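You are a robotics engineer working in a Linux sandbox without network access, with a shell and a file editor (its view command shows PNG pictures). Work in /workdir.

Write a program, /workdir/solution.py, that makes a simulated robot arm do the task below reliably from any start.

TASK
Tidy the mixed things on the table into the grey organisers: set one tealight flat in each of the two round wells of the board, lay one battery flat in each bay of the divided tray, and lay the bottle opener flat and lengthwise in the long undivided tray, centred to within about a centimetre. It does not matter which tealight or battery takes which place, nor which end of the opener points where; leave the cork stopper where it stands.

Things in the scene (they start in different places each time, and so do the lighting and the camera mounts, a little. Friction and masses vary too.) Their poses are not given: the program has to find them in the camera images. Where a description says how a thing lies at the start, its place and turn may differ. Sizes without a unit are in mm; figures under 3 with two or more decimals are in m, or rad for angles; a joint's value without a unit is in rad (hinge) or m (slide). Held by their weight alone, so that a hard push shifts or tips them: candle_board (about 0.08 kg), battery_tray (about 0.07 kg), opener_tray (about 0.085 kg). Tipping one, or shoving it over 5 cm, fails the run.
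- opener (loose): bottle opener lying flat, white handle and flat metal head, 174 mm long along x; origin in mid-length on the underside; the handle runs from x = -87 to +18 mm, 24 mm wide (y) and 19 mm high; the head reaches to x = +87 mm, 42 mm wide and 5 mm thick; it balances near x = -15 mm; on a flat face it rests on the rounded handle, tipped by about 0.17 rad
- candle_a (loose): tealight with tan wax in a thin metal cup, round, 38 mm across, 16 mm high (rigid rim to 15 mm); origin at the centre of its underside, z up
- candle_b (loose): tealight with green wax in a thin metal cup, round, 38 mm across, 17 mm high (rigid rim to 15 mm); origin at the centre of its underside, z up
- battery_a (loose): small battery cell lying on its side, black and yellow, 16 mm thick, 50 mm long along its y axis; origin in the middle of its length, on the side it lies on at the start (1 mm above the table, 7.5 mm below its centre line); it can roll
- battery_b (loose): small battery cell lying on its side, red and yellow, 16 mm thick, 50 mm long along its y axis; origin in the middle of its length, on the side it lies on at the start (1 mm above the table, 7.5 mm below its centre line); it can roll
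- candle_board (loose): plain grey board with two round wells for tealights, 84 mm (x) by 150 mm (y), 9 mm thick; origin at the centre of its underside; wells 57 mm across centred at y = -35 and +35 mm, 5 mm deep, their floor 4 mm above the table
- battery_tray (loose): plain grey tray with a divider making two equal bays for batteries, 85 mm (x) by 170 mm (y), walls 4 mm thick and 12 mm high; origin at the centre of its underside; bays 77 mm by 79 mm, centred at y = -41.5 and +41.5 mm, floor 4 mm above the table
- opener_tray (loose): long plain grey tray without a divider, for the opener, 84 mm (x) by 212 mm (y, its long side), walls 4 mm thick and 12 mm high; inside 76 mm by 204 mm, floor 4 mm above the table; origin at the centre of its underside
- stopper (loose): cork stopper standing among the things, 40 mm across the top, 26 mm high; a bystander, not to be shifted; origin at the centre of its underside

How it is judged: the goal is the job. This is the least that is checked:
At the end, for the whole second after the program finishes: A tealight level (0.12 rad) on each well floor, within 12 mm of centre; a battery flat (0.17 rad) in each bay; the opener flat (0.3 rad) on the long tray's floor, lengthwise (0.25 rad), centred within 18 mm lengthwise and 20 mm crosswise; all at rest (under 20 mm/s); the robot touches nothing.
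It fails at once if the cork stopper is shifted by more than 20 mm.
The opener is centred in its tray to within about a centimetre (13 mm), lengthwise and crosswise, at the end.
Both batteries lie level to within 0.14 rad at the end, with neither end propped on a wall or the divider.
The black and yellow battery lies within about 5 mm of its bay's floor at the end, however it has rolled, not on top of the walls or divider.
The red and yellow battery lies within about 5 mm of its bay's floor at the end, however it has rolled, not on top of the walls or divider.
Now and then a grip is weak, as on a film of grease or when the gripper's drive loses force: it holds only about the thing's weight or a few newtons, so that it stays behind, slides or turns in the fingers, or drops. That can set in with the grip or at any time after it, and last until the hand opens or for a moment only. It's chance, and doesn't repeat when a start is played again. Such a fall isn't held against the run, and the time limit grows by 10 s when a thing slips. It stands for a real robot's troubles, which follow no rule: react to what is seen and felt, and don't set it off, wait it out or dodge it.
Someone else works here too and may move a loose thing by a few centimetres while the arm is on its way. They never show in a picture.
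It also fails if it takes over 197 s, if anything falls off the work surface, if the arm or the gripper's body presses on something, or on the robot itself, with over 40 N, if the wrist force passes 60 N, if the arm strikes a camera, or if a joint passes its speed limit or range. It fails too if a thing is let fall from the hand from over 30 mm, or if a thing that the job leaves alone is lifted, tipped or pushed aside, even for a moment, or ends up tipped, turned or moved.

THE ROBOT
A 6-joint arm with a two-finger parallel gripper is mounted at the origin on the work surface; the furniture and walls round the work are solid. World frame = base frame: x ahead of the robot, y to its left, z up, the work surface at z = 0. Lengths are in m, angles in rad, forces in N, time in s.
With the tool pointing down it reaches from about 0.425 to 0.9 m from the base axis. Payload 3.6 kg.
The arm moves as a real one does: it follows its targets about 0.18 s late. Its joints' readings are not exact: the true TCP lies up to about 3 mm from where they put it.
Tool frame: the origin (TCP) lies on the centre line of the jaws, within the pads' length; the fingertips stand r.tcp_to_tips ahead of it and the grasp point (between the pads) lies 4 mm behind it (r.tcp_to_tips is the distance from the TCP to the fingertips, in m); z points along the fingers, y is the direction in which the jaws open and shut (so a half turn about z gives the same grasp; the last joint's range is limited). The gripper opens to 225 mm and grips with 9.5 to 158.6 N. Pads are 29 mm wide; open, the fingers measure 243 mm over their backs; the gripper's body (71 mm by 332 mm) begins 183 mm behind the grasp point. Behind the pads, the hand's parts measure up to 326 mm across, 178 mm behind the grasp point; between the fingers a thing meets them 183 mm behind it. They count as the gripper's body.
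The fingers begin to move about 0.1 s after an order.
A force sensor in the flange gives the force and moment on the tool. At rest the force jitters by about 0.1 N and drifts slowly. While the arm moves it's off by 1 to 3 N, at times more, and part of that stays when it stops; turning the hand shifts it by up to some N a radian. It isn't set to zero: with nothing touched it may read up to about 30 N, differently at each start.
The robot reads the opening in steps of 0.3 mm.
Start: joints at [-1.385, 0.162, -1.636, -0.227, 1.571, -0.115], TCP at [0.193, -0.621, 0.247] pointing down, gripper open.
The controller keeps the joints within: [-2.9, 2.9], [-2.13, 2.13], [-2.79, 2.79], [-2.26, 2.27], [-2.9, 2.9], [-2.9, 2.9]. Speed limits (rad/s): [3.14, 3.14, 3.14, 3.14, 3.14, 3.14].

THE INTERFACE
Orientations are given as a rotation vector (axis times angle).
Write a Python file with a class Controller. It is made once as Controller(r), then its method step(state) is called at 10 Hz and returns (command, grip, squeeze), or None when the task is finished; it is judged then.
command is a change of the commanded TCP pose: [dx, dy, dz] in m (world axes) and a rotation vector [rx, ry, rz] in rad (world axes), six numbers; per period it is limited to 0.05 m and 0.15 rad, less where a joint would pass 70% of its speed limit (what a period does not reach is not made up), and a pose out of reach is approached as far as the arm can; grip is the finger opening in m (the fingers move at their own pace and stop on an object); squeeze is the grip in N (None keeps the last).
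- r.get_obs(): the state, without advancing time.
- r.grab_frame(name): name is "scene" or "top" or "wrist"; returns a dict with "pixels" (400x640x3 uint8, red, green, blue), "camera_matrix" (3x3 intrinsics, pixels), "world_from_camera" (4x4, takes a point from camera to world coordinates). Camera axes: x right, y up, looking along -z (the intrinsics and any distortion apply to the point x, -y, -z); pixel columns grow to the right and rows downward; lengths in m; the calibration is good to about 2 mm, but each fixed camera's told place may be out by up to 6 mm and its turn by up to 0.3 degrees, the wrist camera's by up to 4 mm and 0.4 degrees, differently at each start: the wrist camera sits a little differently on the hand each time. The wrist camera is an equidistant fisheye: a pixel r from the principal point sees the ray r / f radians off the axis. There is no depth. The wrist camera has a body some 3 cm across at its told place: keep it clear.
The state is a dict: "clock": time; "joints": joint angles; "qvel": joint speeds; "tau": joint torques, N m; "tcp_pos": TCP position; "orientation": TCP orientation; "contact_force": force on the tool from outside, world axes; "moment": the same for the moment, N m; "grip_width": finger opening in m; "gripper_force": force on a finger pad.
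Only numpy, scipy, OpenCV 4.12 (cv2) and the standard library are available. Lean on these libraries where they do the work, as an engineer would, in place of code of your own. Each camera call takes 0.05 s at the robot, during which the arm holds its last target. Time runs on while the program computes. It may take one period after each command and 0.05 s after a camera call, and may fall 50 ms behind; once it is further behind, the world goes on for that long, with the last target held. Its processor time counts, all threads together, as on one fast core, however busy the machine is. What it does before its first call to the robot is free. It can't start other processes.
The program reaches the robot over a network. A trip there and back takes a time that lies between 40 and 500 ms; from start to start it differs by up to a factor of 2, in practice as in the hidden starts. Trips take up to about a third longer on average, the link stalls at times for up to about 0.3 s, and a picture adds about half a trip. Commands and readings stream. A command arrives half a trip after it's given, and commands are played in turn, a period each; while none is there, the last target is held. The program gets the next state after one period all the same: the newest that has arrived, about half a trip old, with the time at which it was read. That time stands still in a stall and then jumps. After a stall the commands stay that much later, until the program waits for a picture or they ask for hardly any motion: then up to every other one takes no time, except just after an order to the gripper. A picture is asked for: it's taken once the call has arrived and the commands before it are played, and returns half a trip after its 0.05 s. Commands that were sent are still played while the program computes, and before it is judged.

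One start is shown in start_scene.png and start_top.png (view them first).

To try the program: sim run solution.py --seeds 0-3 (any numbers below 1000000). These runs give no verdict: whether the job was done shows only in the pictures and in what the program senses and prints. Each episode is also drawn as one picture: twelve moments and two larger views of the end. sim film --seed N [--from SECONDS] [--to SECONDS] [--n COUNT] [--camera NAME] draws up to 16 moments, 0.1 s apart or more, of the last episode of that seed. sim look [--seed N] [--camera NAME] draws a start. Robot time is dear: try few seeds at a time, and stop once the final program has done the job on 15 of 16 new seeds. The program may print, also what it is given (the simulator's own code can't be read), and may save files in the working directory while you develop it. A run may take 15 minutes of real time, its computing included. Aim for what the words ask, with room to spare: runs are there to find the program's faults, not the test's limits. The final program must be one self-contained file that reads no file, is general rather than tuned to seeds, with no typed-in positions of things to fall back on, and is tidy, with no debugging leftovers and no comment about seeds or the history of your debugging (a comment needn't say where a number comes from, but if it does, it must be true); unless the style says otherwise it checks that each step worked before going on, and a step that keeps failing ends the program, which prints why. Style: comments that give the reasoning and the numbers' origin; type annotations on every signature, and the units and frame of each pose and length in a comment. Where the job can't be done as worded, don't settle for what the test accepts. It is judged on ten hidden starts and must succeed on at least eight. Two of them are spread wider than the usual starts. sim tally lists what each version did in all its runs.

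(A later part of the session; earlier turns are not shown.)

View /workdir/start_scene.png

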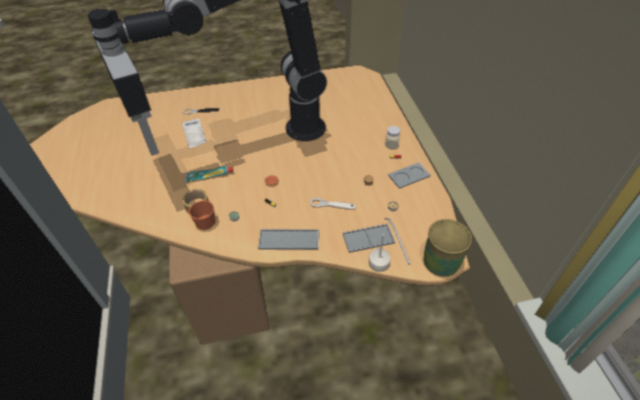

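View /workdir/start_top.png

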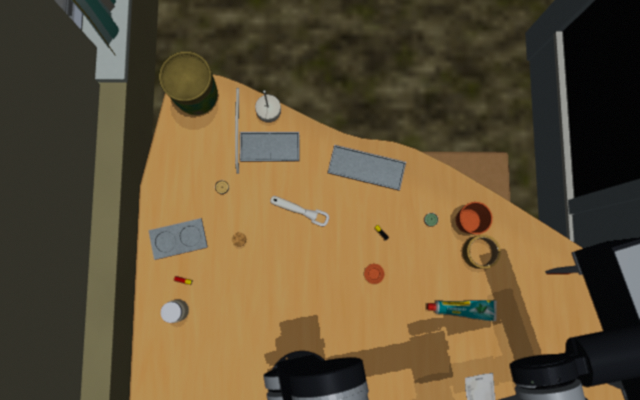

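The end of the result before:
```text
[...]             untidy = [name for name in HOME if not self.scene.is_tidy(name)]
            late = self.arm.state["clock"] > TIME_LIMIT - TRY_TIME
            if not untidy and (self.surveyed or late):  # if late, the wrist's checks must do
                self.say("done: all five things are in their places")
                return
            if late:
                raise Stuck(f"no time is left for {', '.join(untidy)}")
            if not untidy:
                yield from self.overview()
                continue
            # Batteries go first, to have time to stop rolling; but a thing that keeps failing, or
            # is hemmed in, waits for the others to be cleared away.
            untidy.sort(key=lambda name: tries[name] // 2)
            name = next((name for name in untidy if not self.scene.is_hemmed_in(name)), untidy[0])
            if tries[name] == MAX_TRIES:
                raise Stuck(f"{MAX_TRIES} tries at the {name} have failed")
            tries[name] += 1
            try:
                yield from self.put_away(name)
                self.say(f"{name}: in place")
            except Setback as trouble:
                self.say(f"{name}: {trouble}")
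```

```bash
cd /workdir && md5sum solution.py && python3 - <<'E'
import cv2,glob,os,numpy as np
for k in range(2):
    t=[]
    for s in range(400+8*k,408+8*k):
        f=max(glob.glob(f'pics/film_*_{s}.png'),key=os.path.getmtime)
        im=cv2.imread(f)[735:1085,640:1200].copy()
        im=cv2.resize(im,None,fx=1.3,fy=1.3,interpolation=cv2.INTER_CUBIC)
        cv2.putText(im,str(s),(5,25),0,0.8,(0,255,255),2); t.append(im)
    cv2.imwrite(f'ends{k}.png',np.vstack([np.hstack(t[i:i+2]) for i in range(0,8,2)]))
E
sim tally | tail -40
```

View /workdir/ends0.png

View /workdir/ends1.png

```text
f3b2f98e60d1e8b8509d54c68be2471a  solution.py
versions 1-8: 25 runs
version 9, devi.py: 3 runs, on seeds 6-8; peak wrist force 36 N, highest fall 20 mm, largest shift of a thing to be left alone 0 mm
version 10, devi.py: 3 runs, on seeds 6,8-9; peak wrist force 6 N, highest fall 18 mm, largest shift of a thing to be left alone 0 mm
version 11, deve.py: 2 runs, on seeds 10-11; peak wrist force 18 N, highest fall 3 mm, largest shift of a thing to be left alone 0 mm
version 12, devi.py: 2 runs, on seeds 8,12; peak wrist force 10 N, highest fall 18 mm, largest shift of a thing to be left alone 0 mm
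version 13, solution.py: 4 runs, on seeds 100-103; peak wrist force 5 N, highest fall 6 mm, largest shift of a thing to be left alone 0 mm
version 14, solution.py: 6 runs, on seeds 104-109; peak wrist force 5 N, highest fall 19 mm, largest shift of a thing to be left alone 0 mm
version 15, deve.py: 1 runs, on seeds 106; peak wrist force 3 N, highest fall 0 mm, largest shift of a thing to be left alone 0 mm
version 16, solution.py: 6 runs, on seeds 106,200-204; peak wrist force 6 N, highest fall 1 mm, largest shift of a thing to be left alone 0 mm
version 17, deve.py: 2 runs, on seeds 200,204; peak wrist force 3 N, highest fall 0 mm, largest shift of a thing to be left alone 0 mm
version 18, solution.py: 6 runs, on seeds 204,300-304; peak wrist force 10 N, highest fall 1 mm, largest shift of a thing to be left alone 0 mm
version 19, deve.py: 3 runs, on seeds 204,301-302; peak wrist force 4 N, highest fall 0 mm, largest shift of a thing to be left alone 0 mm
version 20, solution.py as it stands: 17 runs, on seeds 301,400-415; peak wrist force 6 N, highest fall 25 mm, largest shift of a thing to be left alone 0 mm
```

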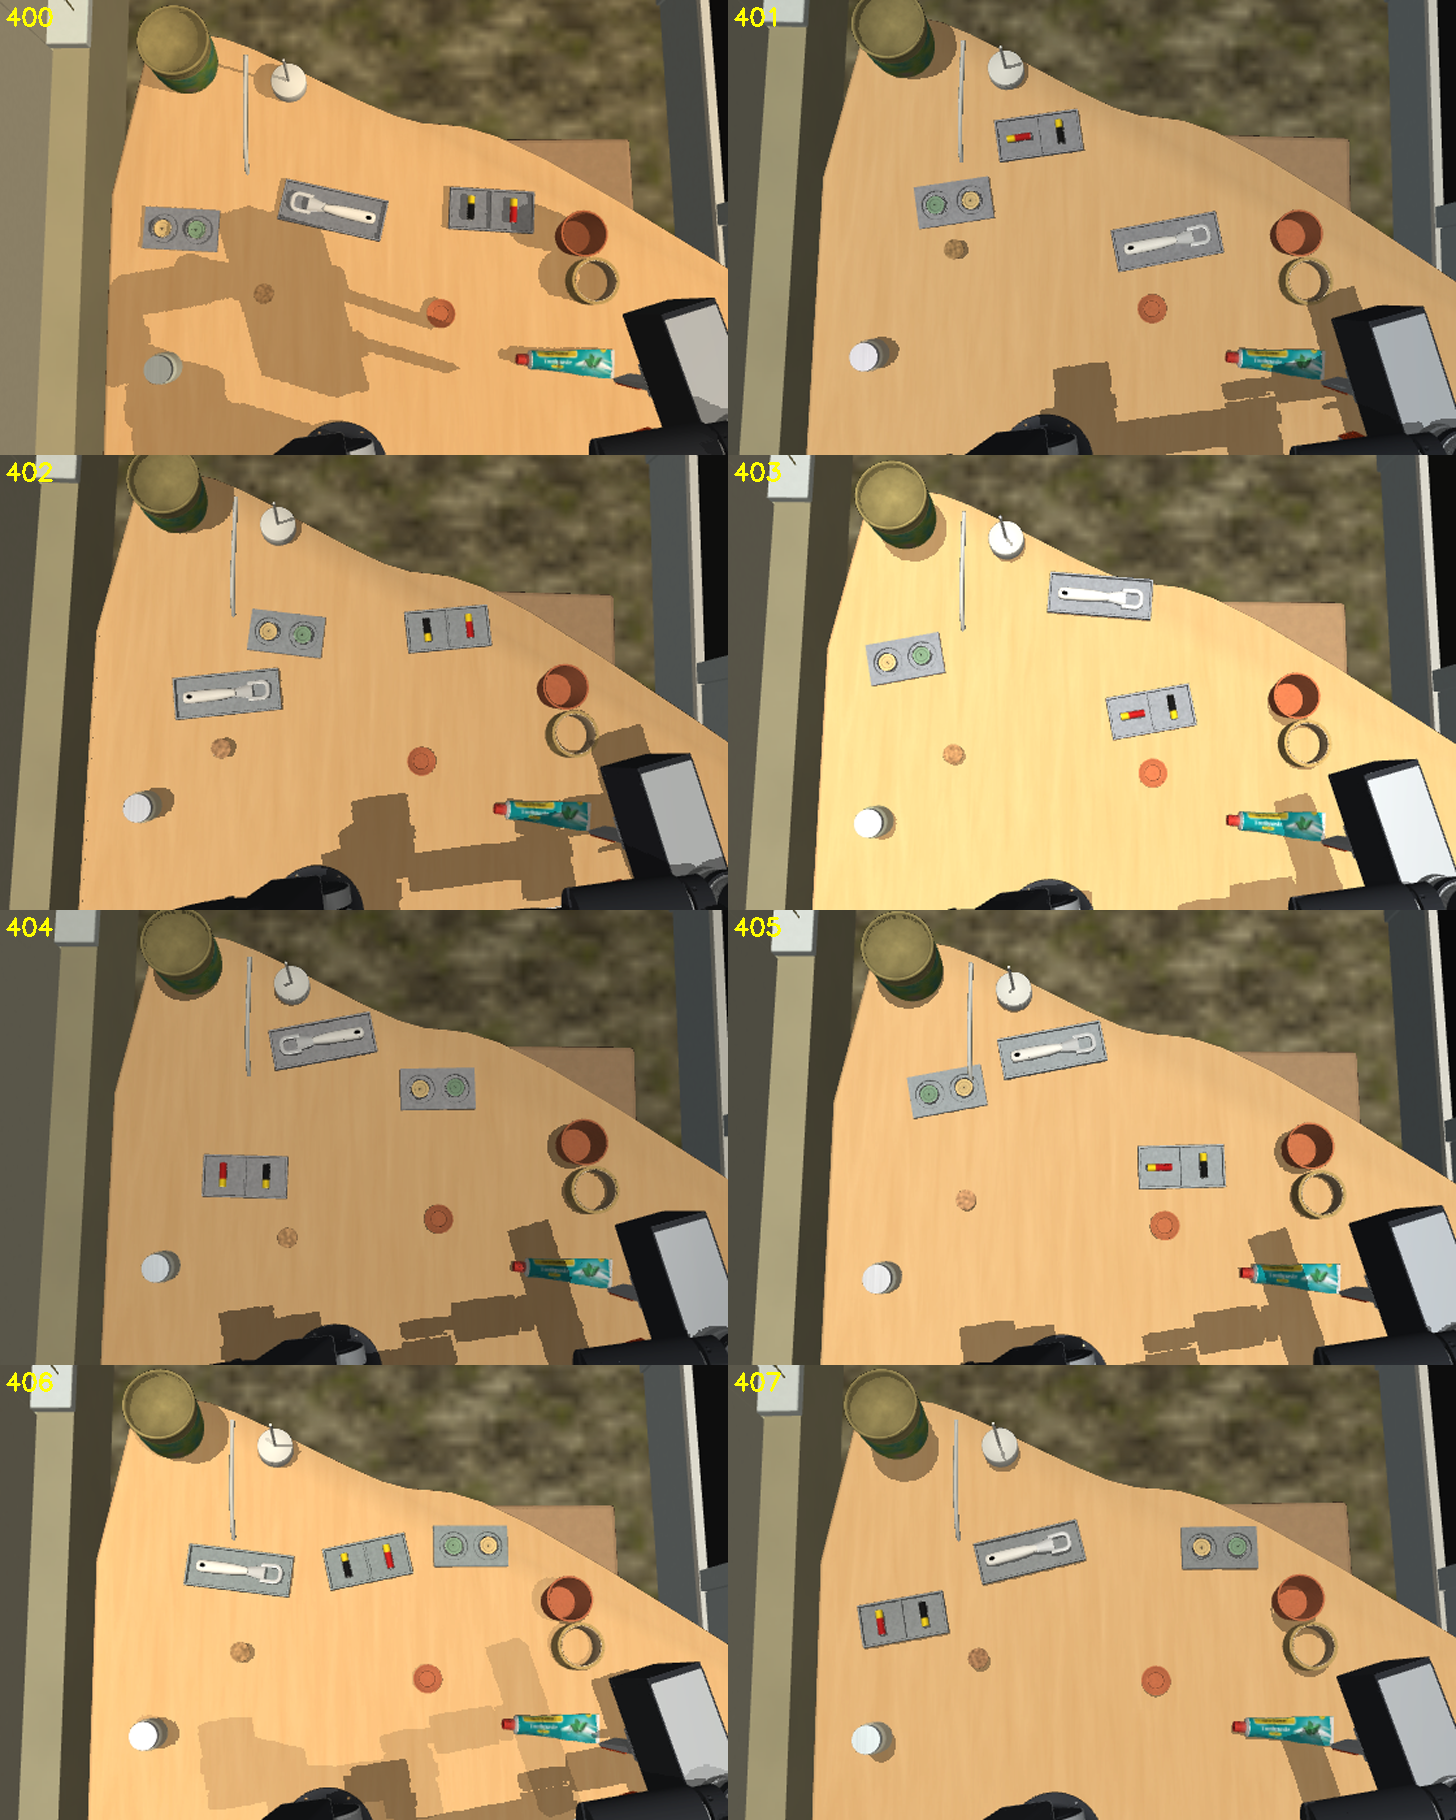

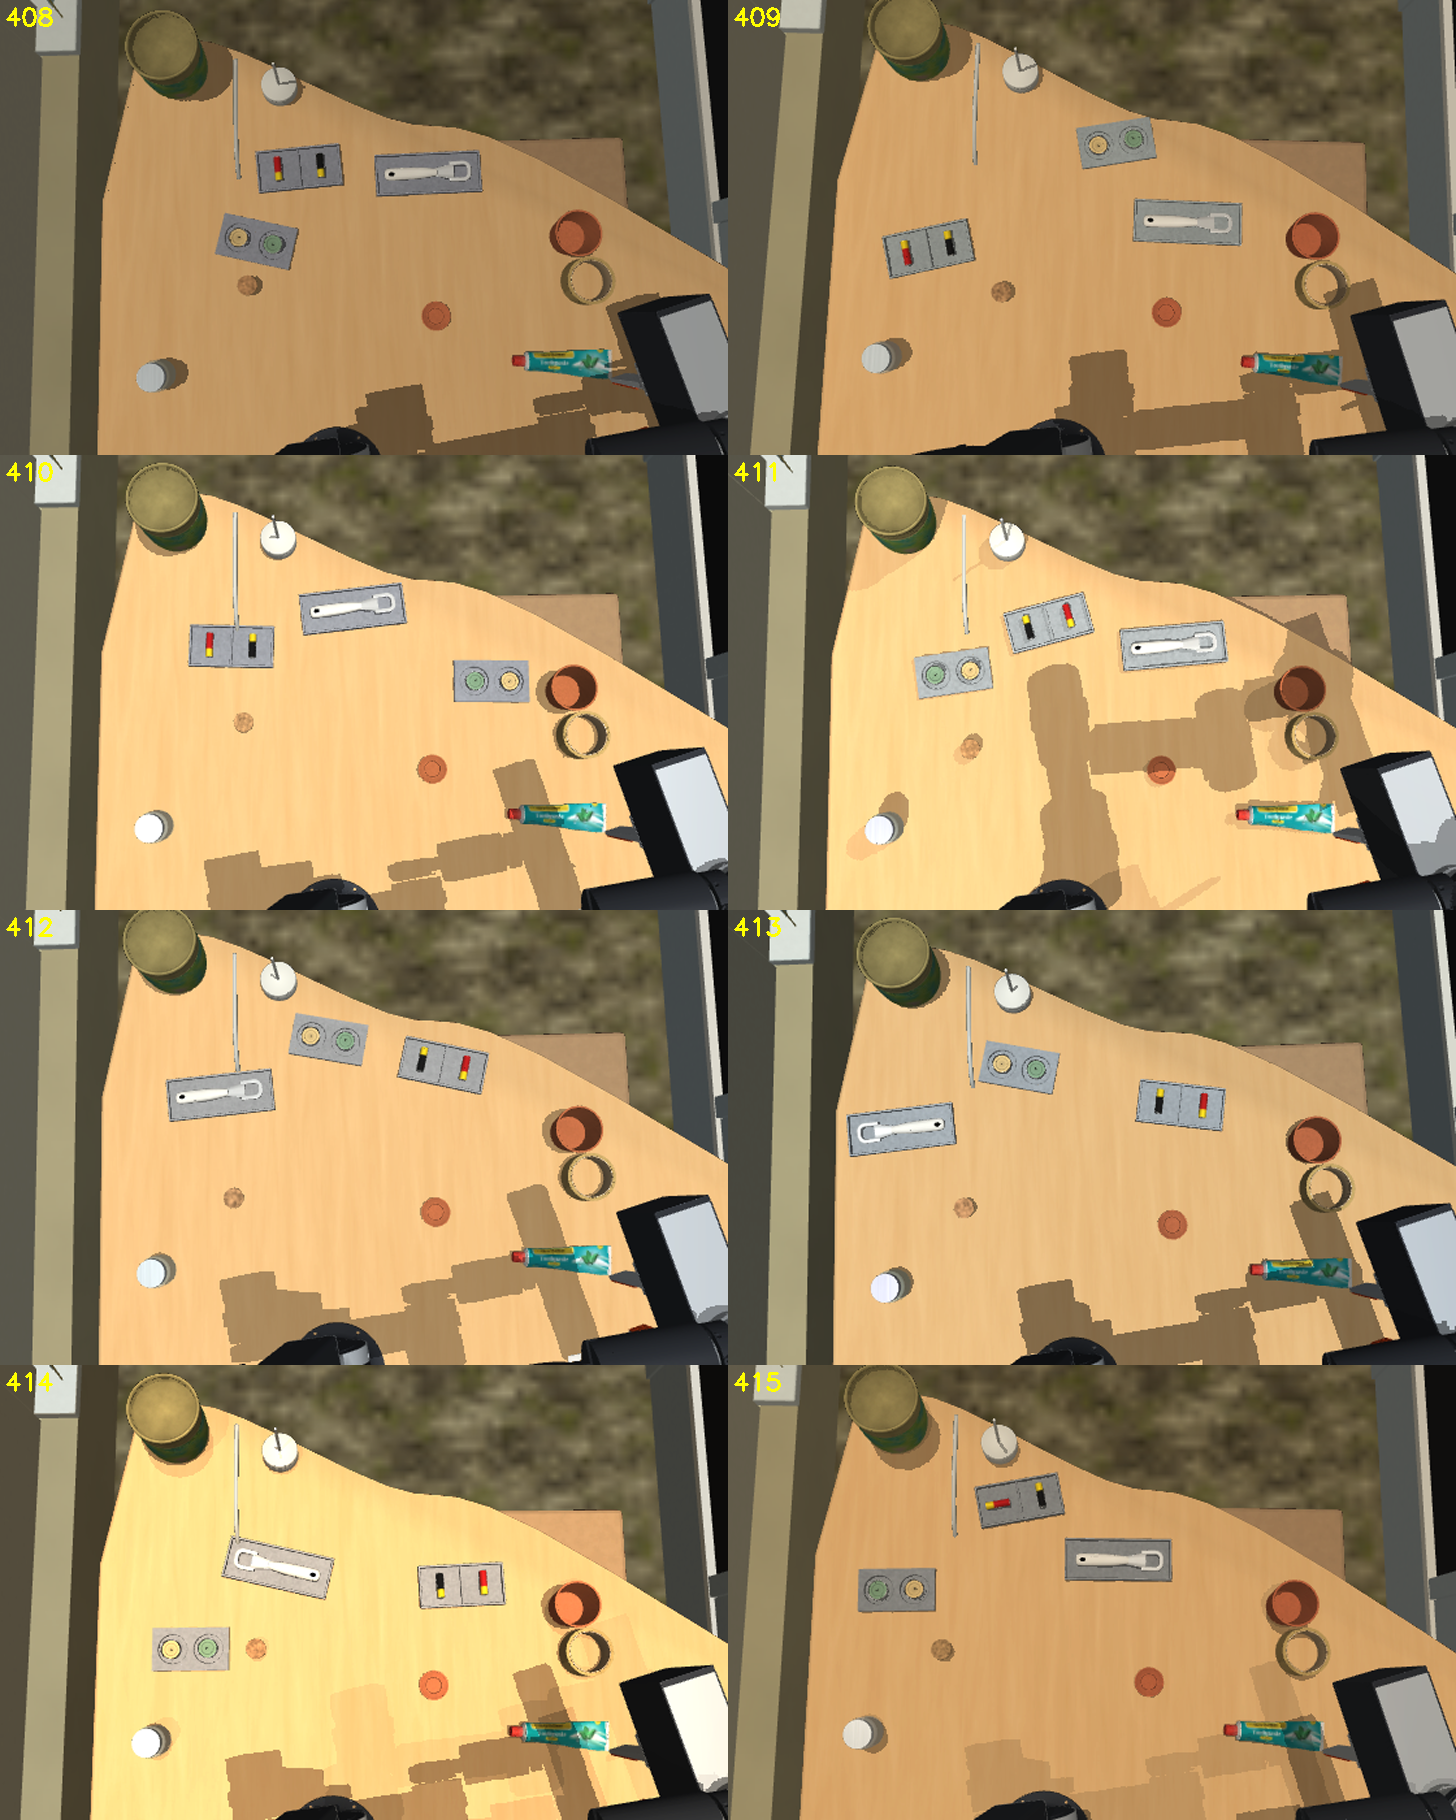

